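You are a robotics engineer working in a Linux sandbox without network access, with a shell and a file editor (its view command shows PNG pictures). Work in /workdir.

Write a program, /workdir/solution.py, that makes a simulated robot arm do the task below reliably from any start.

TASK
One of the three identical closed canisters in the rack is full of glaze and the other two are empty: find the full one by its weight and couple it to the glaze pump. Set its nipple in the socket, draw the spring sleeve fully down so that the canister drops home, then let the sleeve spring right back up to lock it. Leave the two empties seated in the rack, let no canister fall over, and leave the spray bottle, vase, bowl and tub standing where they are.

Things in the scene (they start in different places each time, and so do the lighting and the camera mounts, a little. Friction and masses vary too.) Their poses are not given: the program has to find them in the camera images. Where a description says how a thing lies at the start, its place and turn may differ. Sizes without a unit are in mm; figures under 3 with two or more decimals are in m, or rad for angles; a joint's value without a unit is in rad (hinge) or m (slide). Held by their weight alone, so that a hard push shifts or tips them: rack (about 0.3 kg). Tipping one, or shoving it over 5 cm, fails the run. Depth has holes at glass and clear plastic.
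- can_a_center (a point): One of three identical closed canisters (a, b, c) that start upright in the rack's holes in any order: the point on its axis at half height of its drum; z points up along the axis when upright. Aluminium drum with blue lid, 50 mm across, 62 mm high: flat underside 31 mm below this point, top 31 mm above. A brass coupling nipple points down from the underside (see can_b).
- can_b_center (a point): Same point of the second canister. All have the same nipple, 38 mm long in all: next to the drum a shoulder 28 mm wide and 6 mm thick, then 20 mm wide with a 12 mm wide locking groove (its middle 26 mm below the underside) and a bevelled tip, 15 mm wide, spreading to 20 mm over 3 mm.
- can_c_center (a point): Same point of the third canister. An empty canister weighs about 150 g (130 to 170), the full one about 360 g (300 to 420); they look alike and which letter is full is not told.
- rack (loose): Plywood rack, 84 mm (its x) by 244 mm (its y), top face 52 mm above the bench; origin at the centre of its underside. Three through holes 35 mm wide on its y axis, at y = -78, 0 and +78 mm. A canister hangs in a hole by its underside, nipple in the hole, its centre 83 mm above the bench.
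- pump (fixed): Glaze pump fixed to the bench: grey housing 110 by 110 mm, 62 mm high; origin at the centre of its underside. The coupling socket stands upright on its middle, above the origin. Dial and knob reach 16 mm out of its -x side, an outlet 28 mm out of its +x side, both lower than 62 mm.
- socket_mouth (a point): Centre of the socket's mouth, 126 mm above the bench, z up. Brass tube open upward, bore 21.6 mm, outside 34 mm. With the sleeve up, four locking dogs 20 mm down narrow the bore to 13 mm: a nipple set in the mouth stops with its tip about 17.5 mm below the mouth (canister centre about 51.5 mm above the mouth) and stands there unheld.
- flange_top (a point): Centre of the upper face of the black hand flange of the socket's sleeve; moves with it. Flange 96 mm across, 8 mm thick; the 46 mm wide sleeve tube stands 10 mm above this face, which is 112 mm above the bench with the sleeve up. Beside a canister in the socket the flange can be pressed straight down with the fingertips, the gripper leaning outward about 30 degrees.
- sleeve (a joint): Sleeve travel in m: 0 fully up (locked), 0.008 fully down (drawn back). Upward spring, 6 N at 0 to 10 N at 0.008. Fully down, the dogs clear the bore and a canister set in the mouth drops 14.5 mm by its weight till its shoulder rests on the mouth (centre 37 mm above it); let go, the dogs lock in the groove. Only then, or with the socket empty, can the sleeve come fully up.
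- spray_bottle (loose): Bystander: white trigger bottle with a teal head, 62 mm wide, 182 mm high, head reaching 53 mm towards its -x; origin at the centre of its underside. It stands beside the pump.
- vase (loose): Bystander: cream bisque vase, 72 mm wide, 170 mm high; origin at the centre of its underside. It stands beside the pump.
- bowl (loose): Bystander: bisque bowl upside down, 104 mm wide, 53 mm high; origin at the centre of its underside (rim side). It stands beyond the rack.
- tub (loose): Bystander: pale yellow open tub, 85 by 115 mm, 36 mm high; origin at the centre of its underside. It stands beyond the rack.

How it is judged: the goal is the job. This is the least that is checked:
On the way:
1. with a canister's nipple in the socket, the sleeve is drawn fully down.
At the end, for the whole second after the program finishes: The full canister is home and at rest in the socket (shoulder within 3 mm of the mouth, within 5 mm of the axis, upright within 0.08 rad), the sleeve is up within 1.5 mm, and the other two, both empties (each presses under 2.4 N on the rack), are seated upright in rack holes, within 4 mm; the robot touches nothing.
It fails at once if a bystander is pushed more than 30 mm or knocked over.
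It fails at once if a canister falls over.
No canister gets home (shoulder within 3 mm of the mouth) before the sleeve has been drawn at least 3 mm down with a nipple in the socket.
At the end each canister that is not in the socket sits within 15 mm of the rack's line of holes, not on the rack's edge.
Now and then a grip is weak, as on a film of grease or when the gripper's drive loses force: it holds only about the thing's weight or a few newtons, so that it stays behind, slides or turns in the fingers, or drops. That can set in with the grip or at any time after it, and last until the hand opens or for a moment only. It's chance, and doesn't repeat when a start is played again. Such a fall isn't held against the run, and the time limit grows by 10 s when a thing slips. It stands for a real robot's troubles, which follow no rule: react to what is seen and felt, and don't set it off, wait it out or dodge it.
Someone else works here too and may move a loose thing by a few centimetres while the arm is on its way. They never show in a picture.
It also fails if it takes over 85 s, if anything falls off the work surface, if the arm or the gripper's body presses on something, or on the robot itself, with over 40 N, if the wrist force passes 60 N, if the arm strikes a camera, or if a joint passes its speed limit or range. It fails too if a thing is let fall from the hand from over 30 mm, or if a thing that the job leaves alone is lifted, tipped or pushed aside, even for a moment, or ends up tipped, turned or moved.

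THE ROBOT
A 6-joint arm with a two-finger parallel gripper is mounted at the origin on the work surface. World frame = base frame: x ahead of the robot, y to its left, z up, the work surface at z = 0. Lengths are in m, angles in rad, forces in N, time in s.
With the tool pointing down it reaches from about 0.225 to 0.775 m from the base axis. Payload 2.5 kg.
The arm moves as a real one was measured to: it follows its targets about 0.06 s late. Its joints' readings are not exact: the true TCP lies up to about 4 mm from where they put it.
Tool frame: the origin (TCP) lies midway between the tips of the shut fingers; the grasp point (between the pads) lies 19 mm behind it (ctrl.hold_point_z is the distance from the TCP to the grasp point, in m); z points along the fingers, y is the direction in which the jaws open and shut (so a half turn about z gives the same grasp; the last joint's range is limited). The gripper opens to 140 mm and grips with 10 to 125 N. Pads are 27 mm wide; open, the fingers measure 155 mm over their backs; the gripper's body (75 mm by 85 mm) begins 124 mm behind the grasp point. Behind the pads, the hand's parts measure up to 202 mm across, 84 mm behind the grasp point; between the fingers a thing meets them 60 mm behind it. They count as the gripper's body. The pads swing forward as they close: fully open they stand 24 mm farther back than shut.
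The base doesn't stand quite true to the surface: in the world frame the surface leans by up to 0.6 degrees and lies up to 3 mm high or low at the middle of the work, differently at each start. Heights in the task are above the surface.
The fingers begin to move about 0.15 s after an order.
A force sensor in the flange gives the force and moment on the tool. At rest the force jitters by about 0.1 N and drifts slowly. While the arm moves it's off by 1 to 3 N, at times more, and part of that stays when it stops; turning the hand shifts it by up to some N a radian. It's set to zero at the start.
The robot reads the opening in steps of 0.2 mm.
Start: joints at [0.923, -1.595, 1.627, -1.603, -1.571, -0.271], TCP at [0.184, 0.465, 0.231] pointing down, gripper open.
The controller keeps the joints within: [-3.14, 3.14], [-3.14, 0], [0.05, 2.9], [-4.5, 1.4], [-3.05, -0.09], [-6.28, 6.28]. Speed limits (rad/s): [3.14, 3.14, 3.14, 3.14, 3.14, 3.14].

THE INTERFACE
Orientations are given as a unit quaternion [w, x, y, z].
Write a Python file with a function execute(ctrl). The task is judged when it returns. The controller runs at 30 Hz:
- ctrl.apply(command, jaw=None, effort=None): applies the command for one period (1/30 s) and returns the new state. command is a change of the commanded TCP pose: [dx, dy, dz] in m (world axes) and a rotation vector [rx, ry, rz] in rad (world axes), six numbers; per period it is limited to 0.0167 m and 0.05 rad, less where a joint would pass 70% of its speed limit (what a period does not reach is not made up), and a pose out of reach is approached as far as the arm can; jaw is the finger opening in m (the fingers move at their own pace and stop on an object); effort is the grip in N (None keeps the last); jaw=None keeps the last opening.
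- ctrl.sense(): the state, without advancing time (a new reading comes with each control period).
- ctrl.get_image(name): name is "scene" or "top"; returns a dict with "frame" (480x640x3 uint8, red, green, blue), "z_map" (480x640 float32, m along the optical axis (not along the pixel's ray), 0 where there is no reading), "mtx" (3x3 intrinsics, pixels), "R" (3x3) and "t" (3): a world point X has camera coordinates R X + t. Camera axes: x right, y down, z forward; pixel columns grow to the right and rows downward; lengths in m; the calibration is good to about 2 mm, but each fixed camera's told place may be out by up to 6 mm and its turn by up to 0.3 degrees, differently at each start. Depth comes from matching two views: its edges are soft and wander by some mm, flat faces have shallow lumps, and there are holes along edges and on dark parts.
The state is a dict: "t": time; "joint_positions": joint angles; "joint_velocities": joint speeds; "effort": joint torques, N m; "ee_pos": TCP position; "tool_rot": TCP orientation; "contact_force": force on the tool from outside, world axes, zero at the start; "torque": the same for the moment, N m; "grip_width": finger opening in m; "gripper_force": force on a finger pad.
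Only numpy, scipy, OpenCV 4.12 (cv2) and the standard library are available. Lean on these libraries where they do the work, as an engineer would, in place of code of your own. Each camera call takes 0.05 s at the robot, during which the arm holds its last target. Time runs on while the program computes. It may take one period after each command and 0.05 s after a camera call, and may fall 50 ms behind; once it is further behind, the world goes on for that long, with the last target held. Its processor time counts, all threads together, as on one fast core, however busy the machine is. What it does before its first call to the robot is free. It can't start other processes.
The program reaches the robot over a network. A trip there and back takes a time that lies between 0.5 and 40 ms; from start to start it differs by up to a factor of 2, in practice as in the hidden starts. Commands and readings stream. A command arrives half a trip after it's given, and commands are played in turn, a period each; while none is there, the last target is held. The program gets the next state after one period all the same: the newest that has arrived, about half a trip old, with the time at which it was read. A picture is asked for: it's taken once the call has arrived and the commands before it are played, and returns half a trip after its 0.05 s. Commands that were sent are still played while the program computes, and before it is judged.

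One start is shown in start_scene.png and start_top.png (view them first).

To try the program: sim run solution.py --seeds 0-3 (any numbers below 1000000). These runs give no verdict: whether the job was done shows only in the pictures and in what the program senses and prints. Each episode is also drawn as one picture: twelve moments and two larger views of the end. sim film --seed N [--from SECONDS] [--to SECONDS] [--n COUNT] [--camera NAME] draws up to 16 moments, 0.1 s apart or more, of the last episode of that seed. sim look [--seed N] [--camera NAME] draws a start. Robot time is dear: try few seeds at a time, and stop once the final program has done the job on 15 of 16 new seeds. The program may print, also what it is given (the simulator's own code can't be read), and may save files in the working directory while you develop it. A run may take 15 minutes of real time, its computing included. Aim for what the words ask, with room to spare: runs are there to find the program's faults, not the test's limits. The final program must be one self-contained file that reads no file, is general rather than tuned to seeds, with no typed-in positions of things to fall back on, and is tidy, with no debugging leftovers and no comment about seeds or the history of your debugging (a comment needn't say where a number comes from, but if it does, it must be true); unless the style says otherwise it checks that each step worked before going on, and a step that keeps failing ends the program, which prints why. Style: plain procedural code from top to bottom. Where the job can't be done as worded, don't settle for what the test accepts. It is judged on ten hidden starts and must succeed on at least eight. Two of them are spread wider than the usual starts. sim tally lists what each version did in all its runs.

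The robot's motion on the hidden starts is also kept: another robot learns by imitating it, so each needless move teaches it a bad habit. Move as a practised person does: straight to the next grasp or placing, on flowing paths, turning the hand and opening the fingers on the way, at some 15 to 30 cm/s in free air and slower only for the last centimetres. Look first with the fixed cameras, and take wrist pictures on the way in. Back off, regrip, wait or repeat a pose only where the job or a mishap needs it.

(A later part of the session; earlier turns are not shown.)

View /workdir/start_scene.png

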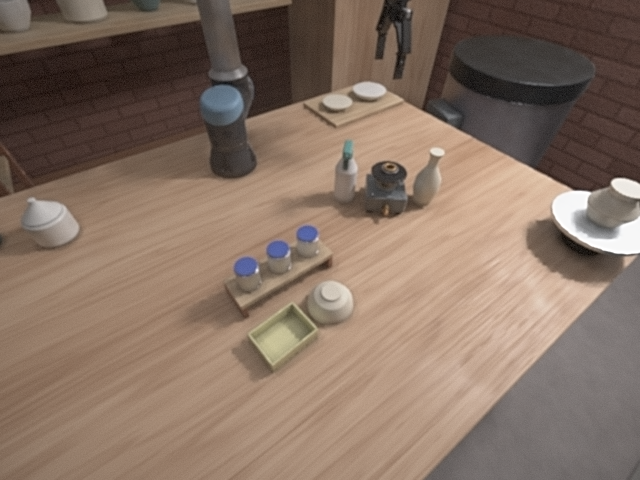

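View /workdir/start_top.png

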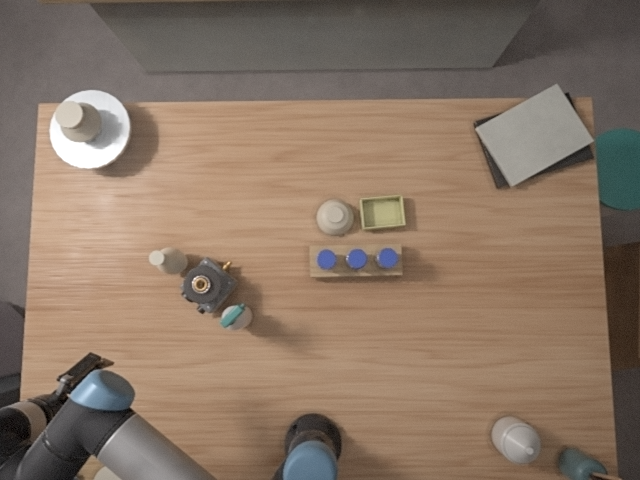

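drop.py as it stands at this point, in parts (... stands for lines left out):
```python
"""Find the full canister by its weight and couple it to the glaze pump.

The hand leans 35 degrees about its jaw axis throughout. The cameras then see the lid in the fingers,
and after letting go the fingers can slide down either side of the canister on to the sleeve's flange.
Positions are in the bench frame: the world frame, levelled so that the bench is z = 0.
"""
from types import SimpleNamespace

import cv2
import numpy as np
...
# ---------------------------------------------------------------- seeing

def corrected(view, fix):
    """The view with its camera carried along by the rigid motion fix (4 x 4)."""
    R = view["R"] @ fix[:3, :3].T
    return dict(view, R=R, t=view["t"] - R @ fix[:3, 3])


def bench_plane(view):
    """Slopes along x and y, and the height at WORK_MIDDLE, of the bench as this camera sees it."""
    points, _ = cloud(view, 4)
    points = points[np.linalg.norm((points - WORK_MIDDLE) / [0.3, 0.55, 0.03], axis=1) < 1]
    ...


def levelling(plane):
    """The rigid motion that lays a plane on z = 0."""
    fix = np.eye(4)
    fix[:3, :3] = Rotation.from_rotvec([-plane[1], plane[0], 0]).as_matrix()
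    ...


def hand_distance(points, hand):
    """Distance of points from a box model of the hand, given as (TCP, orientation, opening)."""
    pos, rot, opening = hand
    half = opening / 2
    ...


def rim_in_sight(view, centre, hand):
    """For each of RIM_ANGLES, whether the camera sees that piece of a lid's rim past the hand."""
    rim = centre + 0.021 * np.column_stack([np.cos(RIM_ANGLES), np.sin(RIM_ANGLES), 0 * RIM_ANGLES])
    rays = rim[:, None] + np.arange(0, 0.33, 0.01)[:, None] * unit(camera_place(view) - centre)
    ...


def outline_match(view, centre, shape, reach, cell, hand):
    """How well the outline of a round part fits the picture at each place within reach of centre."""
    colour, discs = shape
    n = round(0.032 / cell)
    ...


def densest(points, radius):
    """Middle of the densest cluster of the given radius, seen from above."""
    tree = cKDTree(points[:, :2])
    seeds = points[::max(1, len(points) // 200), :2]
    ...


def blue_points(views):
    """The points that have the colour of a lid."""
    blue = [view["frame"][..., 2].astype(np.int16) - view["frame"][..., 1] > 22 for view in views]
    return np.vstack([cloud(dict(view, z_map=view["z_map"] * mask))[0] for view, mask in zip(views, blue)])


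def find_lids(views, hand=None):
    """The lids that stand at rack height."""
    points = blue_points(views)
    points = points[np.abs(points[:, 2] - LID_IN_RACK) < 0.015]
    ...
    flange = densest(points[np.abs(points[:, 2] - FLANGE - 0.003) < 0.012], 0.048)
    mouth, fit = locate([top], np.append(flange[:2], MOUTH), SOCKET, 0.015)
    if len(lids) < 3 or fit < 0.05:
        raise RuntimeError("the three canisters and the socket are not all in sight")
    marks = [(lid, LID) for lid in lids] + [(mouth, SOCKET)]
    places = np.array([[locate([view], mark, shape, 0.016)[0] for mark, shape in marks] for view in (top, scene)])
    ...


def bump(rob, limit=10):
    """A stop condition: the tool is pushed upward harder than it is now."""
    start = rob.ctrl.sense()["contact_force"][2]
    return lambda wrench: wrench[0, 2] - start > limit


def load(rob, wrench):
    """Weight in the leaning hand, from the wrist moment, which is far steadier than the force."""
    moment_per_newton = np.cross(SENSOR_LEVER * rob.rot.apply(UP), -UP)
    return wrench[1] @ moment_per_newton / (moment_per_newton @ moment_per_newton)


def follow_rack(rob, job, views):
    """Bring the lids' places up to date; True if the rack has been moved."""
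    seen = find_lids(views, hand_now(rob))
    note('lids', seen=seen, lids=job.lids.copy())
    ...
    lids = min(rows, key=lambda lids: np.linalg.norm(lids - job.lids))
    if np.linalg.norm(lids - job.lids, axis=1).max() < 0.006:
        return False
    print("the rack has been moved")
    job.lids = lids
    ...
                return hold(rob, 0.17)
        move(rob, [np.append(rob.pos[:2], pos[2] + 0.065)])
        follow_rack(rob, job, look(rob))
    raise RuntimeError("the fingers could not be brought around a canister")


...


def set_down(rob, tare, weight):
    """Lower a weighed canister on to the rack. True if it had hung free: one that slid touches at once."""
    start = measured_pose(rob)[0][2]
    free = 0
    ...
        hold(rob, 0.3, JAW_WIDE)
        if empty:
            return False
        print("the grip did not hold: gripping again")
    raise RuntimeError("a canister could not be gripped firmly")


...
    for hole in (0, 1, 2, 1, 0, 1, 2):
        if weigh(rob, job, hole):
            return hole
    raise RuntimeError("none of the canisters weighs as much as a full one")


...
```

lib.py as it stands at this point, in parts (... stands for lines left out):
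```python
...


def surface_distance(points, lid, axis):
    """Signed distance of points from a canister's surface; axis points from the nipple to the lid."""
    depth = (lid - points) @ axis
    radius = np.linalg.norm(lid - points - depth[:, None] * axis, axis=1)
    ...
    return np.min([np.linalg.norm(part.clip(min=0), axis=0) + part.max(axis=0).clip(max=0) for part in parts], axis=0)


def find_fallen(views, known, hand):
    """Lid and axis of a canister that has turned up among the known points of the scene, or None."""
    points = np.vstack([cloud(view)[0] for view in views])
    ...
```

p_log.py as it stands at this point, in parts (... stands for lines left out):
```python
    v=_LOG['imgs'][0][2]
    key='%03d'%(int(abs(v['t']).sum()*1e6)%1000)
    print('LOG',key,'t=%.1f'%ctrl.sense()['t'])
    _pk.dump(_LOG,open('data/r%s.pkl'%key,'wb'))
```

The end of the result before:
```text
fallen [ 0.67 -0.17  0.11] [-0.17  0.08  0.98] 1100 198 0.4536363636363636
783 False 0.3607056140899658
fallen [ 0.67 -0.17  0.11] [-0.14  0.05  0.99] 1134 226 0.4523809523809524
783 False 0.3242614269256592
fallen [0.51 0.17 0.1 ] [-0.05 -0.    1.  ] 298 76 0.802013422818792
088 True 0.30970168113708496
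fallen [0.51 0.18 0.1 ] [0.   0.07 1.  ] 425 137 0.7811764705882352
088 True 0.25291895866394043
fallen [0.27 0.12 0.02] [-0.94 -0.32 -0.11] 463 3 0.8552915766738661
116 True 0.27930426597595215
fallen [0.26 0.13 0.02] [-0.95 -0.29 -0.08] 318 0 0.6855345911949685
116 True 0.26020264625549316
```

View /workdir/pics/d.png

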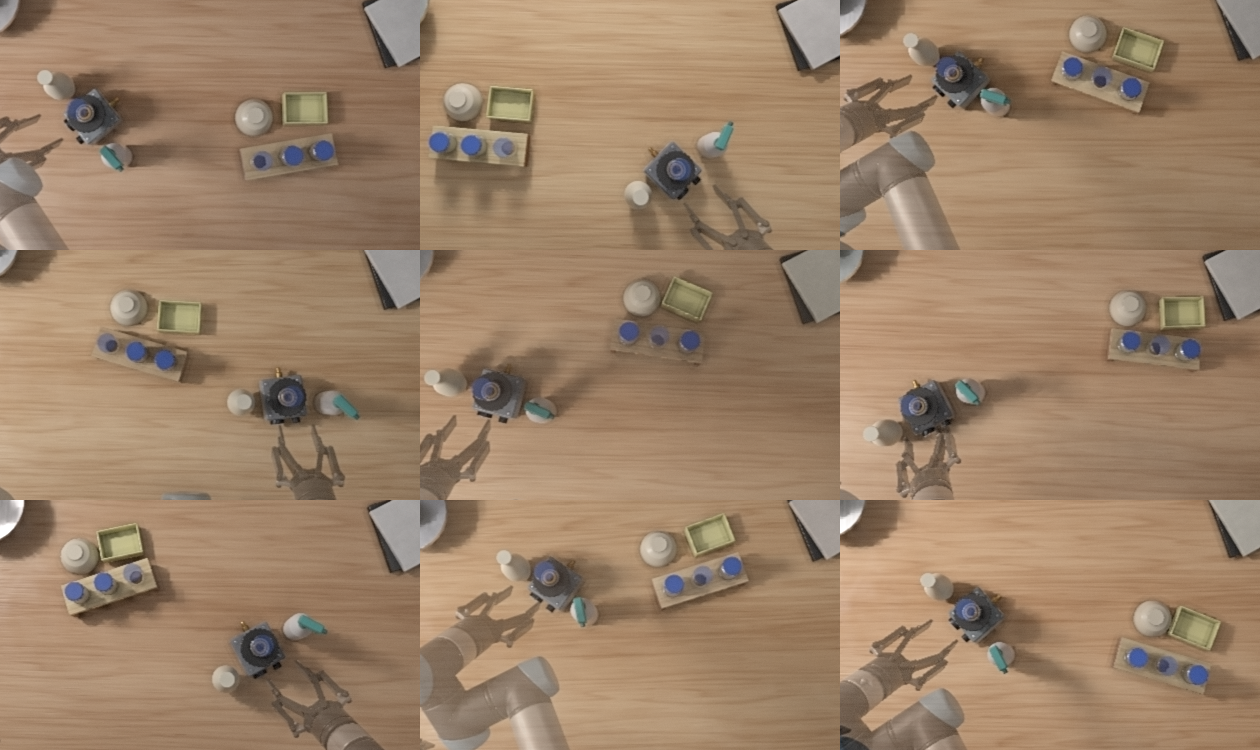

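```bash
cd /workdir; cat > solution.py <<'E'
"""Find the full canister by its weight and couple it to the glaze pump.

The hand works leaning about its jaw axis. That way the wrist moment is a steady scale, the cameras see the
lid between the fingers, and after letting go the fingers slide down either side of the canister on to the
sleeve's flange. Positions are in the bench frame: the world frame, levelled so that the bench is z = 0.

rob holds the controller, the commanded TCP pose and the calibration; job holds what is known of the scene.
"""
from types import SimpleNamespace

import cv2
import numpy as np
from scipy.optimize import least_squares
from scipy.spatial import cKDTree
from scipy.spatial.transform import Rotation

PERIOD = 1 / 30
UP = np.array([0.0, 0.0, 1.0])
CAMERAS = ("top", "scene")
WORK_MIDDLE = np.array([0.5, 0.0, 0.0])
WORK_AREA = np.array([[0.2, -0.6, -0.03], [0.8, 0.6, 0.33]])

CAN_WIDTH = 0.050
CAN_LENGTH = 0.100       # lid to nipple tip
HOLE_PITCH = 0.078
FULL_WEIGHT = 2.35       # between an empty and the full canister

# Heights above the bench.
MOUTH = 0.126
FLANGE = 0.112
LID_IN_RACK = 0.114
LID_ON_DOGS = 0.2085
LID_HOME = 0.194
LID_HOVER = MOUTH + CAN_LENGTH + 0.040
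LID_CARRIED = 0.32       # the nipple clears the bystanders
TCP_TRAVEL = 0.225       # the empty fingers clear the bystanders

# Outlines: colour weights, then discs as (radius, depth below the top, thickness, contrast).
LID = ((0, -1, 1), [(0.0235, 0, 0.003, 1)])
SOCKET = ((1, 0, 0), [(0.023, 0.004, 0, 1), (0.017, 0, 0, 0.5), (0.0108, 0, 0, -1)])
RIM_ANGLES = np.radians(np.arange(0, 360, 10))

LEAN = np.radians(35)
GRIP_DEPTH = 0.024       # grasp point below the lid
GRIP_FORCE = 50
JAW_WIDE, JAW_PRESS, JAW_SHUT = 0.088, 0.068, 0.030
SENSOR_LEVER = 0.32      # grasp point to the point that the wrist moment is taken about
WRIST_LENGTH = 0.345     # TCP to the wrist's centre
WRIST_OFFSET = 0.133     # of the wrist from the plane of the arm
WRIST_RANGE = (0.25, 0.80)
FAST = 0.28
ACCELERATION = 0.8
TURN_RATE = 1.35


# ---------------------------------------------------------------- geometry

def unit(v):
    return v / np.linalg.norm(v)


def level_part(v):
    return v * [1, 1, 0]


def heading(angle):
    return np.array([np.cos(angle), np.sin(angle), 0.0])


def outward_of(rot):
    """The level direction that the hand's body leans towards."""
    return unit(level_part(-rot.apply(UP)))


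def leaning(outward, near, lean=LEAN):
    """Hand orientation with level jaws and the body leaning outward; of the two, the one closer to near."""
    z = -np.sin(lean) * outward - np.cos(lean) * UP
    y = np.cross(UP, outward)
    options = [Rotation.from_matrix(np.column_stack([np.cross(side * y, z), side * y, z])) for side in (1, -1)]
    return min(options, key=lambda rot: (rot * near.inv()).magnitude())


def overreach(pos, rot):
    """How far the wrist would lie outside its comfortable range of distances from the base."""
    radius = np.linalg.norm((pos - WRIST_LENGTH * rot.apply(UP))[:2])
    return abs(radius - np.clip(radius, *WRIST_RANGE))


def hand_distance(points, hand):
    """Distance of points from a box model of the hand, given as (TCP, orientation, opening)."""
    pos, rot, opening = hand
    half = opening / 2
    low = np.array([[0, half, -0.070], [0, 0, -0.190], [0, 0, -0.250], [0, 0, -0.400]])
    high = np.array([[0.0135, half + 0.009, 0], [0.019, half + 0.034, -0.070], [0.038, 0.043, -0.143],
                     [0.050, 0.050, -0.250]])
    local = (points - pos) @ rot.as_matrix()
    local[..., :2] = np.abs(local[..., :2])
    local = local[..., None, :]
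    return np.linalg.norm(local - np.clip(local, low, high), axis=-1).min(axis=-1)


def clearance(points, pos, rot, opening):
    """Least distance of points from the hand as it comes straight down to pos."""
    return min(hand_distance(points, (pos + rise * UP, rot, opening)).min(initial=1) for rise in (0, 0.04, 0.08))


def canister_distance(points, lid, axis):
    """Signed distance of points from a canister's surface; axis points from the nipple to the lid."""
    depth = (lid - points) @ axis
    radius = np.linalg.norm(lid - points - depth[:, None] * axis, axis=1)
    parts = [np.array([radius - half_width, np.abs(depth - middle) - 0.031])
             for half_width, middle in ((CAN_WIDTH / 2, 0.031), (0.010, CAN_LENGTH - 0.031))]
    return np.min([np.linalg.norm(part.clip(min=0), axis=0) + part.max(axis=0).clip(max=0) for part in parts], axis=0)


# ---------------------------------------------------------------- seeing

def corrected(view, fix):
    """The view with its camera carried along by the rigid motion fix (4 x 4)."""
    R = view["R"] @ fix[:3, :3].T
    return dict(view, R=R, t=view["t"] - R @ fix[:3, 3])


def look(rob):
    return [corrected(rob.ctrl.get_image(name), fix) for name, fix in zip(CAMERAS, rob.camera_fixes)]


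def camera_place(view):
    return -view["R"].T @ view["t"]


def cloud(view, stride=1):
    """The points that a camera sees over the work area."""
    z = view["z_map"][::stride, ::stride]
    v, u = np.nonzero(z)
    rays = np.column_stack([u * stride, v * stride, np.ones(len(u))]) @ np.linalg.inv(view["mtx"]).T
    points = (rays * z[v, u, None] - view["t"]) @ view["R"]
    return points[np.all((points > WORK_AREA[0]) & (points < WORK_AREA[1]), axis=1)]


def raised_points(views):
    """The points on things, as opposed to the bench."""
    points = np.vstack([cloud(view) for view in views])
    return points[(points[:, 2] > 0.015) & (points[:, 2] < 0.2)]


def blue_points(views):
    """The points that have the colour of a lid."""
    masks = [view["frame"][..., 2].astype(np.int16) - view["frame"][..., 1] > 22 for view in views]
    return np.vstack([cloud(dict(view, z_map=view["z_map"] * mask)) for view, mask in zip(views, masks)])


def densest(points, radius):
    """Middle of the densest cluster of the given radius, seen from above."""
    tree = cKDTree(points[:, :2])
    trials = points[::max(1, len(points) // 200), :2]
    middle = trials[tree.query_ball_point(trials, radius, return_length=True).argmax()]
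    return points[tree.query_ball_point(middle, radius)].mean(axis=0)


def bench_plane(view):
    """Slopes along x and y, and the height at WORK_MIDDLE, of the bench as this camera sees it."""
    points = cloud(view, 4)
    points = points[np.linalg.norm((points - WORK_MIDDLE) / [0.3, 0.55, 0.03], axis=1) < 1]
    terms = np.column_stack([points[:, :2] - WORK_MIDDLE[:2], np.ones(len(points))])
    return least_squares(lambda c: terms @ c - points[:, 2], np.zeros(3), lambda c: terms,
                         loss="cauchy", f_scale=0.004).x


def rigid_motion(rotvec, source, target):
    """The 4 x 4 motion that turns by rotvec and takes source to target."""
    motion = np.eye(4)
    motion[:3, :3] = Rotation.from_rotvec(rotvec).as_matrix()
    motion[:3, 3] = target - motion[:3, :3] @ source
    return motion


def levelling(plane):
    """The rigid motion that lays a plane on z = 0."""
    return rigid_motion([-plane[1], plane[0], 0], WORK_MIDDLE + plane[2] * UP, WORK_MIDDLE)


def rectify(view, centre, cells, cell):
    """The picture as seen on the level square around centre; rows run along x, columns along y."""
    corner = view["R"] @ (centre - [cells * cell, cells * cell, 0]) + view["t"]
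    H = view["mtx"] @ np.column_stack([view["R"][:, 1] * cell, view["R"][:, 0] * cell, corner])
    return cv2.warpPerspective(view["frame"], H, (2 * cells + 1,) * 2, flags=cv2.INTER_LINEAR | cv2.WARP_INVERSE_MAP)


def unhidden(view, centre):
    """Whether a small part lies within the picture with nothing in front of it."""
    u, v, z = view["mtx"] @ (view["R"] @ centre + view["t"])
    u, v, n = round(u / z), round(v / z), round(0.023 * view["mtx"][0, 0] / z)
    rows, columns = view["z_map"].shape
    if not (n <= u < columns - n and n <= v < rows - n):
        return False
    depths = view["z_map"][v - n // 2:v + n // 2 + 1, u - n:u + n + 1]
    return np.mean((depths > 0) & (depths < z - 0.05)) < 0.05


def rim_in_sight(view, centre, hand):
    """For each of RIM_ANGLES, whether the camera sees that piece of a lid's rim past the hand."""
    rim = centre + 0.021 * np.column_stack([np.cos(RIM_ANGLES), np.sin(RIM_ANGLES), 0 * RIM_ANGLES])
    rays = rim[:, None] + np.arange(0, 0.33, 0.01)[:, None] * unit(camera_place(view) - centre)
    return hand_distance(rays, hand).min(axis=1) > 0.003


def outline_match(view, centre, outline, reach, cell, hand):
    """How well the outline of a round part fits the picture at each place within reach of centre."""
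    colour, discs = outline
    n = round(0.032 / cell)
    grid = np.mgrid[-n:n + 1, -n:n + 1].transpose(1, 2, 0) * cell
    ray = camera_place(view) - centre
    model = np.zeros(grid.shape[:2], np.float32)
    for radius, depth, thickness, contrast in discs:
        shifts = np.linspace(depth, depth + thickness, 3)[:, None] * ray[:2] / ray[2]
        distance = np.min([np.linalg.norm(grid - shift, axis=2) for shift in shifts], axis=0)
        model += contrast * np.clip((radius - distance) / cell + 0.5, 0, 1)
    kernel = -cv2.Laplacian(cv2.GaussianBlur(model, (0, 0), 0.0015 / cell), cv2.CV_32F)
    kernel /= np.sum(kernel * model)
    if hand:
        angle = np.arctan2(grid[..., 1], grid[..., 0])
        kernel *= np.interp(angle, RIM_ANGLES, rim_in_sight(view, centre, hand), period=2 * np.pi)
    patch = rectify(view, centre, round(reach / cell) + n, cell).astype(np.float32)
    return cv2.matchTemplate(patch @ np.float32(colour) / (patch.mean() + 60), kernel, cv2.TM_CCORR)


def locate(views, guess, outline, reach, cell=0.0005, hand=None):
    """The place, at the height of guess, where the outline fits best, and how well it fits."""
    match = np.mean([outline_match(view, guess, outline, reach, cell, hand) for view in views], axis=0)
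    best = np.array(np.unravel_index(match.argmax(), match.shape))
    return guess + np.append(best - len(match) // 2, 0) * cell, match.max()


def find_lids(views, hand=None):
    """The lids that stand at rack height."""
    points = blue_points(views)
    points = points[np.abs(points[:, 2] - LID_IN_RACK) < 0.02]
    lids = []
    while len(points) > 30 and len(lids) < 3:
        middle = densest(points, 0.025)
        own = np.linalg.norm((points - middle)[:, :2], axis=1) < 0.045
        lid, fit = locate(views, np.append(middle[:2], LID_IN_RACK), LID, 0.018, 0.001, hand)
        if fit > 0.015 and own.sum() > 30 and abs(np.median(points[own, 2]) - LID_IN_RACK) < 0.009:
            lids.append(lid)
        points = points[~own]
    return np.array(lids).reshape(-1, 3)


def find_lid_near(views, expected, hand):
    """A lid near the expected place, or None. The expected height stands unless the depth clearly differs."""
    points = blue_points(views)
    points = points[np.linalg.norm((points - expected) / [0.05, 0.05, 0.07], axis=1) < 1]
    if len(points) < 30:
        return None
    height = np.median(points[:, 2]) + 0.002
    guess = np.append(expected[:2], height) if abs(height - expected[2]) > 0.006 else expected
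    lid, fit = locate(views, guess, LID, 0.025, hand=hand)
    return lid if fit > 0.012 else None


def nipple_offset(view, lid):
    """Level offset of the nipple from the lid of a hanging canister; zero if the nipple is not seen."""
    points = cloud(view) - lid
    points = points[(np.linalg.norm(points[:, :2], axis=1) < 0.045) & (np.abs(points[:, 2] + 0.083) < 0.012)]
    if len(points) < 15:
        return np.zeros(3)
    ray = lid - camera_place(view)
    # The camera sees the nipple's near side; from afar, soft depth edges draw that back towards the axis.
    to_axis = np.interp(np.linalg.norm(ray), (0.6, 0.9), (0.008, 0.002))
    return level_part(densest(points, 0.012)) + to_axis * unit(level_part(ray))


def fit_canister(points, blue):
    """Lid and axis of the canister that best fits a cluster of points, with the blue ones on its lid."""
    def misfit(x):
        axis = unit(x[3:])
        lid = x[:3] + 0.031 * axis
        return np.concatenate([canister_distance(points, lid, axis), (lid - blue) @ axis, [x[3:] @ x[3:] - 1]])

    middle = np.median(points, axis=0) - 0.015 * UP
    axes = [UP, -UP] + [heading(angle) for angle in np.arange(6) * np.pi / 3]
    fits = [least_squares(misfit, np.append(middle, axis), loss="cauchy", f_scale=0.003,
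                          x_scale=[0.03] * 3 + [1] * 3, max_nfev=25) for axis in axes]
    x = min(fits, key=lambda fit: fit.cost).x
    return x[:3] + 0.031 * unit(x[3:]), unit(x[3:])


def find_fallen(views, job, hand):
    """Lid and axis of a canister that lies or stands where none was at the start, or None."""
    points, blue = raised_points(views), blue_points(views)
    points = points[(cKDTree(job.things).query(points)[0] > 0.008) & (hand_distance(points, hand) > 0.02)]
    points = points[cKDTree(np.delete(job.lids, job.hole, axis=0)[:, :2]).query(points[:, :2])[0] > 0.035]
    for _ in range(4):
        if len(points) < 200:
            break
        middle = densest(points, 0.035)
        own = np.linalg.norm((points - middle)[:, :2], axis=1) < 0.075
        cluster = points[own][::2]
        lid, axis = fit_canister(cluster, blue[np.linalg.norm(blue - middle, axis=1) < 0.055][::3])
        on_surface = np.abs(canister_distance(cluster, lid, axis)) < 0.005
        if on_surface.sum() > 100 and on_surface.mean() > 0.65:
            return lid, axis
        points = points[~own]
    return None


def survey(rob):
    """Level both cameras and make them agree at the socket; returns the lids, the socket's mouth and the views."""
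    views = [rob.ctrl.get_image(name) for name in CAMERAS]
    planes = [bench_plane(view) for view in views]
    fixes = [levelling(plane) for plane in planes]
    # More of the height seen is the cameras' error than the bench's.
    rob.level = levelling(np.mean(planes, axis=0) * [1, 1, 0.4])
    top, scene = [corrected(view, fix) for view, fix in zip(views, fixes)]

    lids = find_lids([top])
    points = cloud(top)
    flange = densest(points[np.abs(points[:, 2] - FLANGE - 0.003) < 0.012], 0.048)
    mouth, fit = locate([top], np.append(flange[:2], MOUTH), SOCKET, 0.018)
    if len(lids) < 3 or fit < 0.05:
        raise RuntimeError("the three canisters and the socket are not all in sight")

    marks = np.vstack([lids, mouth])
    gaps = np.array([locate([scene], mark, outline, 0.02)[0] - mark
                     for mark, outline in zip(marks, (LID, LID, LID, SOCKET))])
    seen = np.array([unhidden(scene, mark) for mark in marks])
    gaps[~seen] = gaps[seen].mean(axis=0) if seen.any() else 0
    agreed = marks + gaps / 2
    rob.camera_fixes = []
    for fix, places in zip(fixes, (marks, marks + gaps)):
        arms = places - places[3]
        turn = np.sum(np.cross(arms, agreed - agreed[3])[:, 2]) / np.sum(arms[:, :2] ** 2)
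        rob.camera_fixes.append(rigid_motion(turn * UP, places[3], agreed[3]) @ fix)
    return agreed[:3], agreed[3], [corrected(view, fix) for view, fix in zip(views, rob.camera_fixes)]


def tall_things(view, mouth, hand):
    """Points on whatever stands tall beside the pump."""
    points = raised_points([view])
    apart = np.linalg.norm((points - mouth)[:, :2], axis=1)
    points = points[(apart < 0.22) & (points[:, 2] > np.where(apart < 0.062, 0.14, 0.08))]
    points = points[hand_distance(points, hand) > 0.025]
    return points[cKDTree(points).query_ball_point(points, 0.008, return_length=True) > 5][::2]


# ---------------------------------------------------------------- moving and feeling

def measured_pose(rob):
    state = rob.ctrl.sense()
    level = Rotation.from_matrix(rob.level[:3, :3])
    return level.apply(state["ee_pos"]) + rob.level[:3, 3], level * Rotation.from_quat(np.roll(state["tool_rot"], -1))


def hand_now(rob):
    return rob.pos, rob.rot, rob.ctrl.sense()["grip_width"]


def step(rob, pos=None, rot=None, jaw=None):
    """Command a TCP pose for one period; returns the wrench on the tool as (force, moment)."""
    pos = rob.pos if pos is None else pos
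    rot = rob.rot if rot is None else rot
    change = np.array([pos - rob.pos, (rot * rob.rot.inv()).as_rotvec()]) @ rob.level[:3, :3]
    rob.pos, rob.rot = pos, rot
    state = rob.ctrl.apply(change.ravel(), jaw=jaw, effort=GRIP_FORCE)
    return np.array([state["contact_force"], state["torque"]])


def hold(rob, seconds, jaw=None):
    """Stand still; returns the mean wrench."""
    return np.mean([step(rob, jaw=jaw) for _ in range(round(seconds / PERIOD))], axis=0)


def rounded_line(corners, count):
    """Evenly spaced points along a line with its corners rounded, and the way travelled at each."""
    line = [corners[0]]
    u = np.linspace(0, 1, 100)[:, None]
    for a, b, c in zip(corners, corners[1:], corners[2:]):
        enter, leave = (b + (p - b) * min(0.6 if p is a else 0.4, 0.075 / (np.linalg.norm(p - b) + 1e-9))
                        for p in (a, c))
        line.extend((1 - u) ** 2 * enter + 2 * u * (1 - u) * b + u ** 2 * leave)
    line = np.array([*line, corners[-1]])
    along = np.append(0, np.cumsum(np.linalg.norm(np.diff(line, axis=0), axis=1) + 1e-9))
    way = np.linspace(0, along[-1], count)
    return np.column_stack([np.interp(way, along, axis) for axis in line.T]), way


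def trajectory(rob, points, rot=None, speed=FAST, end_speed=None, turn=(0, 1)):
    """Poses, one for each period, that flow through the points.

    The hand turns to rot between the given shares of the way; the last 15 mm are taken at end_speed.
    """
    line, way = rounded_line([rob.pos, *points], 200)
    ds = way[1]
    swing = ((rob.rot if rot is None else rot) * rob.rot.inv()).as_rotvec()
    share = np.interp(way / way[-1], turn, (0, 1))
    share = share * share * (3 - 2 * share)

    wrist = line - WRIST_LENGTH * (Rotation.from_rotvec(share[:, None] * swing) * rob.rot).apply(UP)
    radius = np.maximum(np.linalg.norm(wrist[:, :2], axis=1), WRIST_OFFSET + 0.01)
    base_angle = np.arctan2(wrist[:, 1], wrist[:, 0]) - np.arcsin(WRIST_OFFSET / radius)
    hand_turn = np.gradient(share, ds)[:, None] * swing
    base_turn = np.gradient(base_angle, ds)[:, None] * UP
    turning = np.linalg.norm([hand_turn, base_turn, hand_turn - base_turn], axis=2).max(axis=0)
    bend = np.linalg.norm(np.gradient(np.gradient(line, ds, axis=0), ds, axis=0), axis=1)
    limit = np.minimum(np.sqrt(1.5 * ACCELERATION / (bend + 1e-6)), TURN_RATE / (turning + 1e-6))
    limit = np.minimum(limit, np.where(way > way[-1] - 0.015, end_speed or speed, speed))
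    limit[[0, -1]] = 0
    v = np.sqrt(np.min(limit ** 2 + 2 * ACCELERATION * np.abs(way[:, None] - way), axis=1))

    times = np.append(0, np.cumsum(2 * ds / (v[1:] + v[:-1])))
    ticks = np.linspace(0, times[-1], int(times[-1] / PERIOD) + 2)[1:]
    places = np.column_stack([np.interp(ticks, times, axis) for axis in line.T])
    return zip(places, Rotation.from_rotvec(np.interp(ticks, times, share)[:, None] * swing) * rob.rot)


def move(rob, points, jaw=None, stop=None, **how):
    """Follow a trajectory; False if stop, which is given each wrench, cut it short."""
    for pos, rot in trajectory(rob, points, **how):
        wrench = step(rob, pos, rot, jaw)
        if stop and stop(wrench):
            return False
    return True


def bump(rob, limit):
    """A stop condition: the tool is pushed upward harder than it is now."""
    start = rob.ctrl.sense()["contact_force"][2]
    return lambda wrench: wrench[0, 2] - start > limit


def arrive_and_look(rob):
    """Pictures at the end of a long move, after making up any way that the controller's limits cut off."""
    views = look(rob)
    pos, rot = measured_pose(rob)
    if np.linalg.norm(pos - rob.pos) < 0.005 and (rot * rob.rot.inv()).magnitude() < 0.01:
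        return views
    goal, goal_rot = rob.pos, rob.rot
    hold(rob, 0.2)
    rob.pos, rob.rot = measured_pose(rob)
    move(rob, [goal], rot=goal_rot, speed=0.1)
    hold(rob, 0.1)
    return look(rob)


def holding(rob):
    return rob.ctrl.sense()["grip_width"] > CAN_WIDTH - 0.008


def firm(rob):
    return holding(rob) and rob.ctrl.sense()["gripper_force"] > GRIP_FORCE / 2


def load(rob, wrench):
    """Weight in the leaning hand, from the wrist moment, which is far steadier than the force."""
    moment_per_newton = np.cross(SENSOR_LEVER * rob.rot.apply(UP), -UP)
    return wrench[1] @ moment_per_newton / (moment_per_newton @ moment_per_newton)


def grasp_place(rob, lid, axis, rot):
    """TCP place for holding a canister."""
    return lid - GRIP_DEPTH * axis + rob.ctrl.hold_point_z * rot.apply(UP)


def grip(rob, job, tare, axis):
    """Shut the fingers on a canister, giving way along the jaws so that nothing stays pushed aside."""
    jaws = rob.rot.apply([0, 1, 0])
    hold(rob, 0.4, JAW_SHUT)
    push = 0
    for tick in range(25):
        moment = (step(rob, rob.pos + np.clip(0.00008 * push, -0.0005, 0.0005) * jaws) - tare)[1]
        push = moment @ np.cross(rob.rot.apply(UP), jaws) / SENSOR_LEVER
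        if tick >= 2 and abs(push) < 0.7:
            break
    job.gripped_at = rob.pos
    job.axis_in_hand = rob.rot.inv().apply(axis)
    job.lid_in_hand = GRIP_DEPTH * job.axis_in_hand - rob.ctrl.hold_point_z * UP


# ---------------------------------------------------------------- at the rack

def plan_job(rob, lids, mouth, views):
    """Order the canisters from the nearer end of the row, and choose how the hand leans along it."""
    row = level_part(np.linalg.svd(lids - lids.mean(axis=0))[2][0])
    lids = lids[np.argsort(lids @ row * np.sign(row @ (lids.mean(axis=0) - rob.pos)))]
    row = unit(lids[-1] - lids[0])
    tall = tall_things(views[0], mouth, hand_now(rob))
    away = np.sign(row @ (lids[1] - mouth))
    for lean, side in [(LEAN * share, side) for share in (1, 0.7, 0.45) for side in (away, -away)]:
        rot = leaning(side * row, rob.rot, lean)
        places = [grasp_place(rob, lid, UP, rot) for lid in lids]
        if all(overreach(pos, rot) < 0.02 and clearance(tall[tall[:, 2] > 0.13], pos, rot, JAW_WIDE) > 0.025
               for pos in places):
            return SimpleNamespace(lids=lids, mouth=mouth, views=views, tall=tall, things=raised_points(views),
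                                   lean=lean, side=side, rack_rot=rot, hole=0)
    raise RuntimeError("the hand cannot reach all three canisters with room to spare")


def rack_pose(rob, job):
    """TCP pose for holding the canister in the current hole."""
    rot = leaning(job.side * unit(job.lids[-1] - job.lids[0]), job.rack_rot, job.lean)
    return grasp_place(rob, job.lids[job.hole], UP, rot), rot


def follow_rack(job, seen):
    """Bring the lids' places up to date from those seen; True if the rack has been moved."""
    if len(seen) == 0 or cKDTree(job.lids).query(seen)[0].max() < 0.008:
        return False
    row = unit(job.lids[-1] - job.lids[0])
    seen = seen[np.argsort(seen @ row)]
    if len(seen) > 1:
        row = unit(seen[-1] - seen[0])
    holes = np.round((seen - seen[0]) @ row / HOLE_PITCH)
    first = np.mean(seen - holes[:, None] * HOLE_PITCH * row, axis=0)
    rows = [first + (np.arange(3)[:, None] - skipped) * HOLE_PITCH * row for skipped in range(3 - int(holes[-1]))]
    lids = min(rows, key=lambda lids: np.linalg.norm(lids - job.lids), default=job.lids)
    if np.linalg.norm(lids - job.lids, axis=1).max() < 0.006:
        return False
    print("the rack has been moved")
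    job.lids = lids
    return True


def reach_rack(rob, job):
    """Come from anywhere to just above the current canister, and look whether it is still there."""
    pos, rot = rack_pose(rob, job)
    move(rob, [np.append(pos[:2], max(rob.pos[2], TCP_TRAVEL)), pos + 0.065 * UP], rot=rot, jaw=JAW_WIDE, turn=(0, 0.9))
    follow_rack(job, find_lids(arrive_and_look(rob), hand_now(rob)))


def straddle(rob, job):
    """Bring the open fingers either side of the current canister; returns the empty hand's wrench."""
    for _ in range(4):
        pos, rot = rack_pose(rob, job)
        over = np.append(pos[:2], rob.pos[2])
        corner = [over] if over[2] > pos[2] + 0.03 and np.linalg.norm(over - rob.pos) > 0.008 else []
        if move(rob, [*corner, pos], rot=rot, jaw=JAW_WIDE, speed=0.2, end_speed=0.1, turn=(0, 0.5),
                stop=bump(rob, 10)):
            job.views = look(rob)
            if not follow_rack(job, find_lids(job.views, hand_now(rob))):
                return hold(rob, 0.17)
        move(rob, [np.append(rob.pos[:2], pos[2] + 0.065)])
        follow_rack(job, find_lids(look(rob), hand_now(rob)))
    raise RuntimeError("the fingers could not be brought around a canister")


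def set_down(rob, tare, weight):
    """Lower a weighed canister on to the rack. True if it had hung free: one that slid touches at once."""
    start = measured_pose(rob)[0][2]
    free = 0
    for _ in range(11):
        if load(rob, step(rob, rob.pos - 0.0005 * UP) - tare) < weight - 0.8:
            break
        free = start - measured_pose(rob)[0][2]
    return free > 0.001


def weigh(rob, job):
    """Lift the current canister just off the rack. A full one stays in the hand (True), an empty is set down."""
    for _ in range(4):
        tare = straddle(rob, job)
        grip(rob, job, tare, UP)
        empty = False
        if firm(rob):
            move(rob, [rob.pos + 0.005 * UP], speed=0.04)
            hold(rob, 0.13)
            weight = load(rob, hold(rob, 0.2) - tare)
            print(f"canister {job.hole + 1} weighs {weight:.2f} N")
            if firm(rob) and weight > FULL_WEIGHT:
                return True
            empty = set_down(rob, tare, weight) and firm(rob) and weight > 0.9
        hold(rob, 0.3, JAW_WIDE)
        if empty:
            return False
        print("the grip did not hold: gripping again")
    raise RuntimeError("a canister could not be gripped firmly")


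def pick_full(rob, job):
    """Weigh along the row, and back if need be, until the full canister is in the hand."""
    reach_rack(rob, job)
    for job.hole in (0, 1, 2, 1, 0):
        if weigh(rob, job):
            return
    raise RuntimeError("none of the canisters weighs as much as a full one")


# ---------------------------------------------------------------- at the pump

def press_place(rot, axis, offset=0.018):
    """TCP place that puts the fingertips' lower corners on the flange, offset outward of the socket's axis."""
    z = rot.apply(UP)
    corner = np.append(axis[:2], FLANGE) + offset * outward_of(rot)
    return corner + 0.0135 * unit(UP - z * z[2]) + 0.004 * z


def socket_rot(rob, job):
    """The orientation that holds the canister upright with the hand clear of things and the lid in sight."""
    axis = rob.rot.apply(job.axis_in_hand)
    upright = Rotation.align_vectors([UP], [axis])[0] * rob.rot
    start = np.arctan2(*outward_of(upright)[1::-1])
    lid = np.append(job.mouth[:2], LID_HOVER)
    tall = np.vstack([job.tall, tall_things(job.views[0], job.mouth, hand_now(rob))])[::2]

    def merit(rot):
        pos = lid - rot.apply(job.lid_in_hand)
        press = leaning(outward_of(rot), rot)
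        room = clearance(tall, press_place(press, job.mouth) - 0.008 * UP, press, JAW_PRESS)
        top, scene = [min(rim_in_sight(view, lid, (pos, rot, CAN_WIDTH)).mean(), 0.6) for view in job.views]
        swing = (rot * rob.rot.inv()).as_rotvec()
        strain = overreach(pos, rot) + overreach((pos + rob.pos) / 2, Rotation.from_rotvec(swing / 2) * rob.rot) / 2
        return 60 * min(room, 0.035) + 2 * top + scene - 0.15 * np.linalg.norm(swing) - 15 * strain

    return max((Rotation.from_rotvec((angle - start) * UP) * upright for angle in np.radians(np.arange(84, 277, 8))),
               key=merit)


def carry(rob, job):
    """Take the canister over the bystanders to above the socket.

    False if the fingers lose it, or if the grip weakens while it can still be set straight down again.
    """
    rot = socket_rot(rob, job)
    hover = np.append(job.mouth[:2], LID_HOVER) - rot.apply(job.lid_in_hand)
    height = hover[2] + LID_CARRIED - LID_HOVER
    start = rob.pos

    def slipped(_):
        return not (firm(rob) if rob.pos[2] < start[2] + 0.03 else holding(rob))

    return move(rob, [np.append(start[:2], height), np.append(hover[:2], height), hover], rot=rot, turn=(0.1, 0.95),
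                stop=slipped)


def feel_in(rob, at_mouth):
    """Lower the nipple into the bore by feel; at_mouth is the TCP place that should put its tip in the mouth.

    The hand gives way to side forces, and if the tip meets the rim it slides along a spiral until it drops in.
    """
    tare = hold(rob, 0.07)
    move(rob, [at_mouth + 0.016 * UP, at_mouth + 0.006 * UP], speed=0.15, stop=bump(rob, 5))
    force, rim, waited, swept = np.zeros(3), None, 0, 0
    for _ in range(300):
        depth = at_mouth[2] - rob.pos[2]
        if (force[2] > 4 and depth > 0.0115) or depth > 0.024:
            return True
        change = -np.clip(0.00016 * (5.5 - force[2]), -0.0006, 0.0009 if depth < 0.014 else 0.0004) * UP
        if rim is None and force[2] > 4 and depth < 0.008:
            rim = rob.pos
        on_rim = rim is not None and rob.pos[2] > rim[2] - 0.002
        waited += on_rim
        if on_rim and waited > 8:
            radius = min(0.0025 * swept, 0.003 + 0.0007 * swept)
            if radius > 0.011 or np.linalg.norm(force[:2]) > 12:
                return False
            swept += min(0.3, 0.0006 / max(radius, 1e-4))
            change[:2] = np.clip((rim + radius * heading(swept) - rob.pos)[:2], -0.001, 0.001)
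        else:
            change[:2] = np.clip(0.00009 * (force[:2] - np.clip(force[:2], -0.6, 0.6)), -0.0005, 0.0005)
        force = (step(rob, rob.pos + change) - tare)[0]
        if not holding(rob):
            return False
    return False


def stands_in_socket(rob, job, views):
    lid = find_lid_near(views, np.append(job.mouth[:2], LID_ON_DOGS), hand_now(rob))
    return lid is not None and abs(lid[2] - LID_ON_DOGS) < 0.009 and np.linalg.norm((lid - job.mouth)[:2]) < 0.016


def insert(rob, job):
    """Line the canister up by sight and stand it on the socket's dogs; False if the fingers lose it."""
    hover_lid = np.append(job.mouth[:2], LID_HOVER)
    missed = False
    for _ in range(7):
        views = arrive_and_look(rob)
        if not holding(rob):
            return False
        lid = find_lid_near(views, hover_lid, hand_now(rob))
        if lid is None:
            raise RuntimeError("the canister in the hand cannot be seen")
        if lid[2] < LID_HOVER - 0.025:
            print("the canister has slid down in the fingers")
            move(rob, [rob.pos + hover_lid - lid])
            continue
        outward = outward_of(rob.rot)
        askew = nipple_offset(views[1], lid) @ outward
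        if abs(askew) > (0.003 if missed else 0.009):
            print("the canister has turned in the fingers: righting it")
            turn = Rotation.from_rotvec(np.arcsin(askew / 0.083) * np.cross(UP, outward))
            move(rob, [hover_lid + turn.apply(rob.pos - lid)], rot=turn * rob.rot, speed=0.05)
            missed = False
            continue
        at_mouth = rob.pos + job.mouth + CAN_LENGTH * UP - lid
        if feel_in(rob, at_mouth) and stands_in_socket(rob, job, look(rob)):
            return True
        if not holding(rob):
            return False
        print("the nipple did not go in: lining it up again")
        missed = True
        move(rob, [np.append(rob.pos[:2], at_mouth[2] + LID_HOVER - MOUTH - CAN_LENGTH)], speed=0.1)
    raise RuntimeError("the nipple would not go into the socket")


def press_sleeve(rob, target):
    """Press the flange down to its stop and let it rise; returns how far it went down and came back."""
    tare = hold(rob, 0.1)
    touch, force = None, 0
    while force < 13 and rob.pos[2] > target[2] - 0.022:
        near_stop = touch is not None and touch - rob.pos[2] > 0.0065
        force = (step(rob, rob.pos - (0.0003 if near_stop else 0.0009) * UP) - tare)[0, 2]
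        if touch is None and force > 3:
            touch = measured_pose(rob)[0][2]
    if touch is None:
        return 0, 0
    hold(rob, 0.23)
    bottom = followed = measured_pose(rob)[0][2]
    while rob.pos[2] < touch + 0.004:
        if (step(rob, rob.pos + 0.001 * UP) - tare)[0, 2] > 2:
            followed = measured_pose(rob)[0][2]
    return touch - bottom, followed - bottom


def lock(rob, job):
    """Let go of the canister, work the sleeve with a fingertip either side of it, and draw the hand away."""
    outward = outward_of(rob.rot)
    rot = leaning(outward, rob.rot)
    # Along the jaws the grip tells where the axis is; across them, grip and cameras are about equally sure.
    axis = rob.pos + rob.rot.apply(job.lid_in_hand)
    axis = axis + 0.5 * ((job.mouth - axis) @ outward) * outward
    hold(rob, 0.27, JAW_PRESS)
    offset = 0.018
    for _ in range(3):
        target = press_place(rot, axis, offset)
        move(rob, [target + 0.009 * UP], rot=rot, speed=0.18, end_speed=0.08, turn=(0, 0.8), stop=bump(rob, 10))
        down, back = press_sleeve(rob, target)
        clear = np.append(rob.pos[:2], max(rob.pos[2], target[2]) + 0.012)
        move(rob, [clear, clear - 0.09 * rob.rot.apply(UP)])
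        views = look(rob)
        lid = find_lid_near(views, np.append(job.mouth[:2], LID_HOME), hand_now(rob))
        print(f"the sleeve went down {down * 1000:.1f} mm and came back {back * 1000:.1f} mm")
        if lid is None:
            raise RuntimeError("the canister is not in the socket")
        if down > 0.0065 and back > down - 0.002 and abs(lid[2] - LID_HOME) < 0.007:
            return views
        offset += -0.008 if down == 0 else 0.006
    raise RuntimeError("the canister would not lock in the socket")


# ---------------------------------------------------------------- after a slip

def pick_fallen(rob, job, lid, axis):
    """Grip a canister that lies or stands loose, so that the hand leans once the canister is upright."""
    if axis[2] < -0.6:
        raise RuntimeError("the dropped canister stands on its lid, which is beyond this program")
    others = raised_points(job.views[:1])
    others = others[(canister_distance(others, lid, axis) > 0.015) & (hand_distance(others, hand_now(rob)) > 0.02)]
    others = others[(np.linalg.norm(others - lid, axis=1) < 0.3) & (others[:, 2] > 0.025)]
    others = others[cKDTree(others).query_ball_point(others, 0.008, return_length=True) > 5][::2]
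    if axis[2] > 0.95:
        axis = UP
        leans = [(heading(angle), LEAN) for angle in np.radians(np.arange(0, 360, 15))]
    else:
        if abs(axis[2]) < 0.25:
            axis = unit(level_part(axis))
            lid = np.append(lid[:2], max(lid[2], CAN_WIDTH / 2) + 0.007)
        leans = [(unit(level_part(axis)), np.arccos(axis[2]) - np.radians(angle)) for angle in (45, 60, 72)]
    unwound = rob.rot * Rotation.from_rotvec(-np.clip(rob.ctrl.sense()["joint_positions"][5], -1.5, 1.5) * UP)

    def merit(rot):
        pos = grasp_place(rob, lid, axis, rot)
        return min(clearance(others, pos, rot, JAW_WIDE), 0.02) - overreach(pos, rot) / 4

    rot = max((leaning(outward, unwound, lean) for outward, lean in leans), key=merit)
    if merit(rot) < 0.003:
        raise RuntimeError("the dropped canister lies where the fingers cannot get around it")
    pos = grasp_place(rob, lid, axis, rot)
    height = max(rob.pos[2], TCP_TRAVEL + 0.02)
    above = np.append(pos[:2], max(pos[2], 0.06) + 0.065)
    move(rob, [np.append(rob.pos[:2], height), np.append(pos[:2], height), above], rot=rot, jaw=JAW_WIDE,
         turn=(0.1, 0.8))
    arrive_and_look(rob)
    if not move(rob, [pos], speed=0.12, end_speed=0.03, stop=bump(rob, 6)):
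        move(rob, [rob.pos + 0.004 * UP])
    hold(rob, 0.1)
    grip(rob, job, hold(rob, 0.1), axis)


def recover(rob, job):
    """Get the full canister back into the hand after a slip; True instead if it fell into the socket."""
    print("the canister has slipped")
    if holding(rob):
        move(rob, [job.gripped_at], speed=0.03, stop=bump(rob, 5))
    hold(rob, 0.5, JAW_WIDE)
    if stands_in_socket(rob, job, look(rob)):
        return True
    to_rack = np.sign(job.lids[1, 1] - job.mouth[1])
    for swing in (0, 0.5 * to_rack, -to_rack):
        if swing:
            turn = Rotation.from_rotvec(swing * UP)
            high = np.append(rob.pos[:2], max(rob.pos[2], TCP_TRAVEL + 0.05))
            move(rob, [high, turn.apply(high)], rot=turn * rob.rot, turn=(0.2, 1))
        job.views = arrive_and_look(rob)
        seen = find_lids(job.views, hand_now(rob))
        follow_rack(job, seen)
        if np.any(np.linalg.norm(seen - job.lids[job.hole], axis=1) < 0.015):
            if np.linalg.norm((rack_pose(rob, job)[0] - rob.pos)[:2]) > 0.03:
                reach_rack(rob, job)
            if not weigh(rob, job):
                raise RuntimeError("the full canister is no longer in its hole")
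            return False
        found = find_fallen(job.views, job, hand_now(rob))
        for _ in range(8):
            if found is None:
                break
            job.views = look(rob)
            before, found = found, find_fallen(job.views, job, hand_now(rob))
            if found is not None and np.linalg.norm(found[0] - before[0]) < 0.005:
                pick_fallen(rob, job, *found)
                return False
    raise RuntimeError("the dropped canister cannot be found at rest")


# ---------------------------------------------------------------- the job

def couple_full_canister(ctrl):
    rob = SimpleNamespace(ctrl=ctrl)
    lids, mouth, views = survey(rob)
    rob.pos, rob.rot = measured_pose(rob)
    job = plan_job(rob, lids, mouth, views)
    pick_full(rob, job)
    for _ in range(4):
        if (carry(rob, job) and insert(rob, job)) or recover(rob, job):
            break
    else:
        raise RuntimeError("the canister keeps slipping")
    views = lock(rob, job)
    if len(find_lids(views, hand_now(rob))) != 2:
        raise RuntimeError("the full canister is locked, but the two empties are not both seen seated in the rack")


def execute(ctrl):
    try:
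        couple_full_canister(ctrl)
    except RuntimeError as reason:
        print("stopped:", reason)
    else:
        print("the full canister is locked in the socket and the empties are in the rack")
E
cat > p_log.py <<'E'

import pickle as _pk, time as _tm, traceback as _tb
_LOG=dict(states=[],imgs=[],notes=[])
_C=[None]
def note(tag,**k):
    _LOG['notes'].append((_C[0].sense()['t'],tag,k))
def _trace(name,show=None):
    f=globals()[name]
    def g(*a,**k):
        note(name)
        r=f(*a,**k)
        if show: print('  %.1f'%_C[0].sense()['t'],name,show(a,r))
        return r
    globals()[name]=g
_mm=lambda v:None if v is None else (np.array(v)*1e3).round(1)
for n in 'weigh carry insert lock recover press_sleeve'.split(): _trace(n)
_trace('plan_job',lambda a,r:(note('plan',lids=r.lids,mouth=r.mouth,fix=dict(zip(CAMERAS,a[0].camera_fixes))),r.lids[1].round(2),r.mouth.round(2),int(np.degrees(r.lean)),outward_of(r.rack_rot).round(1))[1:])
_trace('find_lid_near',lambda a,r:None if r is None else _mm(r-a[1]))
_trace('nipple_offset',lambda a,r:_mm(r))
_trace('feel_in',lambda a,r:(r,_mm(a[0].pos-a[1])))
_trace('find_fallen',lambda a,r:None if r is None else np.round(r,3).tolist())
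class _Wrap:
    def __init__(s,c): s.c=c; s.hold_point_z=c.hold_point_z
    def sense(s): return s.c.sense()
    def apply(s,cmd,jaw=None,effort=None):
        st=s.c.apply(cmd,jaw=jaw,effort=effort); _LOG['states'].append(dict(st,cmd=np.array(cmd),jaw=jaw)); return st
    def get_image(s,n):
        v=s.c.get_image(n); _LOG['imgs'].append((s.c.sense()['t'],n,v)); return v
_execute=execute
def execute(ctrl):
    _C[0]=ctrl
    try: _execute(_Wrap(ctrl))
    except Exception: print(_tb.format_exc())
    v=_LOG['imgs'][0][2]
    key='%03d'%(int(abs(v['t']).sum()*1e6)%1000)
    print('LOG',key,'t=%.1f'%ctrl.sense()['t'])
    _pk.dump(_LOG,open('data/r%s.pkl'%key,'wb'))
E
cat > h_drop.py <<'E'

_step=step; _st={}
def step(rob,pos=None,rot=None,jaw=None):
    n=[t for _,t,_ in _LOG['notes'] if t in('carry','insert','recover')]
    if n==['carry'] and 'done' not in _st:
        _st.setdefault('p',rob.pos)
        if np.linalg.norm((rob.pos-_st['p'])[:2])>0.03+0.13*(_st['p'][0]*1000%1): _st['done']=0
    if 'done' in _st and _st['done']<5:
        _st['done']+=1; jaw=.06 if _st['done']<5 else .03
    return _step(rob,pos,rot,jaw)
E
cat > h_tilt.py <<'E'

_grip=grip
def grip(rob,job,tare,axis):
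    a=np.radians(13)*(1 if job.mouth[1]>0 else -1)
    _grip(rob,job,tare,Rotation.from_rotvec(a*np.cross(UP,outward_of(rob.rot))).apply(axis))
_plan=plan_job
def plan_job(rob,lids,mouth,views):
    j=_plan(rob,lids,mouth,views)
    j.lids=Rotation.from_rotvec(.15*UP).apply(j.lids-j.lids[1])+j.lids[1]+[.025,-.025,0]
    return j
E
cat > mk.sh <<'E'
cp solution.py lib.py; cat solution.py p_log.py > dev.py; for h in h_*.py; do cat dev.py $h > dev_${h#h_}; done
E
sh mk.sh; sim run dev_tilt.py --seeds 0,3 | grep -v drawn; sim run dev_drop.py --seeds 4,5,7,10 | grep -v drawn
```

```text
seed 0: ran (18.39 s, 0.18 s of it while the program computed)
  peaks (forces smoothed over 0.04 s; joint_speed as a share of its limit): {'wrist_N': 18.31, 'joint_speed': 0.49}
  printed:
      0.2 plan_job (array([ 0.43, -0.24,  0.11]), array([0.53, 0.29, 0.13]), 35, array([ 0.2, -1. ,  0. ]))
    the rack has been moved
    canister 1 weighs 4.05 N
      9.9 find_lid_near [ 0. -2.  0.]
      9.9 nipple_offset [-9.5  7.9 -0. ]
    the canister has turned in the fingers: righting it
      10.3 find_lid_near [ 1. -1.  0.]
      10.3 nipple_offset [-4.   4.4 -0. ]
      13.5 feel_in (True, array([  5. ,  -6.4, -18.3]))
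      13.6 find_lid_near [ 5.  -5.5  0. ]
      17.1 find_lid_near [ 1.  -1.5  0. ]
    the sleeve went down 8.0 mm and came back 8.4 mm
    the full canister is locked in the socket and the empties are in the rack
    LOG 630 t=17.1
seed 3: ran (15.7 s, 0.3 s of it while the program computed)
  peaks (forces smoothed over 0.04 s; joint_speed as a share of its limit): {'wrist_N': 23.67, 'joint_speed': 0.55}
  printed:
      0.2 plan_job (array([0.54, 0.16, 0.11]), array([ 0.43, -0.23,  0.13]), 35, array([0.3, 1. , 0. ]))
    the rack has been moved
    canister 1 weighs 3.59 N
      8.9 find_lid_near [-2.5  1.5  0. ]
      8.9 nipple_offset [12.7  0.8 -0. ]
    the canister has turned in the fingers: righting it
      9.2 find_lid_near [-1.  -0.5  0. ]
      9.2 nipple_offset [ 3.6  0.8 -0. ]
      10.7 feel_in (True, array([ -1.6,  -0.6, -14.8]))
      10.8 find_lid_near [-3.  -1.5  0. ]
      14.3 find_lid_near [-1.  -0.5  0. ]
    the sleeve went down 8.2 mm and came back 8.7 mm
    the full canister is locked in the socket and the empties are in the rack
    LOG 923 t=14.3
2 run
seed 4: ran (26.14 s, 0.62 s of it while the program computed)
  peaks (forces smoothed over 0.04 s; joint_speed as a share of its limit): {'wrist_N': 16.96, 'joint_speed': 0.69}
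  printed:
      0.2 plan_job (array([ 0.62, -0.24,  0.11]), array([0.51, 0.21, 0.13]), 35, array([-0.3, -1. ,  0. ]))
    canister 1 weighs 1.44 N
    canister 2 weighs 3.83 N
    the canister has slipped
      10.2 find_lid_near None
      10.5 find_fallen [[0.532, 0.037, 0.023], [-0.315, 0.949, -0.011]]
      10.7 find_fallen [[0.533, 0.039, 0.026], [-0.28, 0.96, 0.02]]
      19.1 find_lid_near [ 5. -3.  0.]
      19.1 nipple_offset [-3.1 -4.8 -0. ]
      20.8 feel_in (True, array([  1.4,   1.9, -13.3]))
      20.9 find_lid_near [0.5 4.  0. ]
      24.8 find_lid_near [1. 0. 0.]
    the sleeve went down 8.4 mm and came back 7.9 mm
    the full canister is locked in the socket and the empties are in the rack
    LOG 783 t=24.8
seed 5: ran (21.65 s, 0.6 s of it while the program computed)
  peaks (forces smoothed over 0.04 s; joint_speed as a share of its limit): {'wrist_N': 17.98, 'joint_speed': 0.7}
  printed:
      0.2 plan_job (array([0.52, 0.37, 0.11]), array([ 0.59, -0.23,  0.13]), 35, array([-0.4, -0.9,  0. ]))
    canister 1 weighs 3.25 N
    the canister has slipped
      6.4 find_lid_near None
      6.7 find_fallen [[0.547, -0.007, 0.024], [0.349, -0.937, 0.014]]
      7.0 find_fallen [[0.549, -0.007, 0.023], [0.377, -0.926, 0.006]]
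      14.0 find_lid_near [ 9. -5.  0.]
      14.0 nipple_offset [ 2.3 -0.5 -0. ]
      15.8 feel_in (True, array([ -0.4,  -0.5, -21.1]))
      15.9 find_lid_near [ 0.5 -1.   0. ]
      20.3 find_lid_near [-0.5 -0.5  0. ]
    the sleeve went down 8.2 mm and came back 7.8 mm
    the full canister is locked in the socket and the empties are in the rack
    LOG 088 t=20.3
seed 7: ran (8.19 s, 0.54 s of it while the program computed)
  peaks (forces smoothed over 0.04 s; joint_speed as a share of its limit): {'wrist_N': 8.61, 'joint_speed': 0.49}
  printed:
      0.2 plan_job (array([0.43, 0.24, 0.11]), array([ 0.42, -0.12,  0.13]), 35, array([-0.3,  1. ,  0. ]))
    canister 1 weighs 3.59 N
    the canister has slipped
      6.3 find_lid_near None
      6.6 find_fallen [[0.38, -0.023, 0.026], [-0.241, -0.967, 0.086]]
      6.8 find_fallen [[0.379, -0.023, 0.026], [-0.295, -0.947, 0.127]]
    stopped: the dropped canister lies where the fingers cannot get around it
    LOG 116 t=6.8
seed 10: stopped at 20.58 s: the arm or the gripper's body pressed on something with over 40 N (gripper body on sleeve_c19) (20.58 s, 1.01 s of it while the program computed)
  peaks (forces smoothed over 0.04 s; joint_speed as a share of its limit): {'wrist_N': 42.11, 'joint_speed': 0.5}
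  printed:
      0.2 plan_job (array([ 0.63, -0.19,  0.11]), array([0.64, 0.2 , 0.13]), 35, array([-0.3,  1. ,  0. ]))
    canister 1 weighs 1.52 N
    the grip did not hold: gripping again
    canister 1 weighs 1.47 N
    canister 2 weighs 3.49 N
    the canister has slipped
      12.6 find_lid_near None
      12.9 find_fallen [[0.642, 0.124, 0.025], [0.194, 0.98, 0.034]]
      13.2 find_fallen [[0.644, 0.124, 0.023], [0.207, 0.978, 0.008]]
    the canister has slipped
      16.9 find_lid_near None
      17.2 find_fallen [[0.644, 0.125, 0.025], [0.191, 0.981, 0.038]]
      17.5 find_fallen [[0.644, 0.125, 0.025], [0.21, 0.977, 0.045]]
4 run
```

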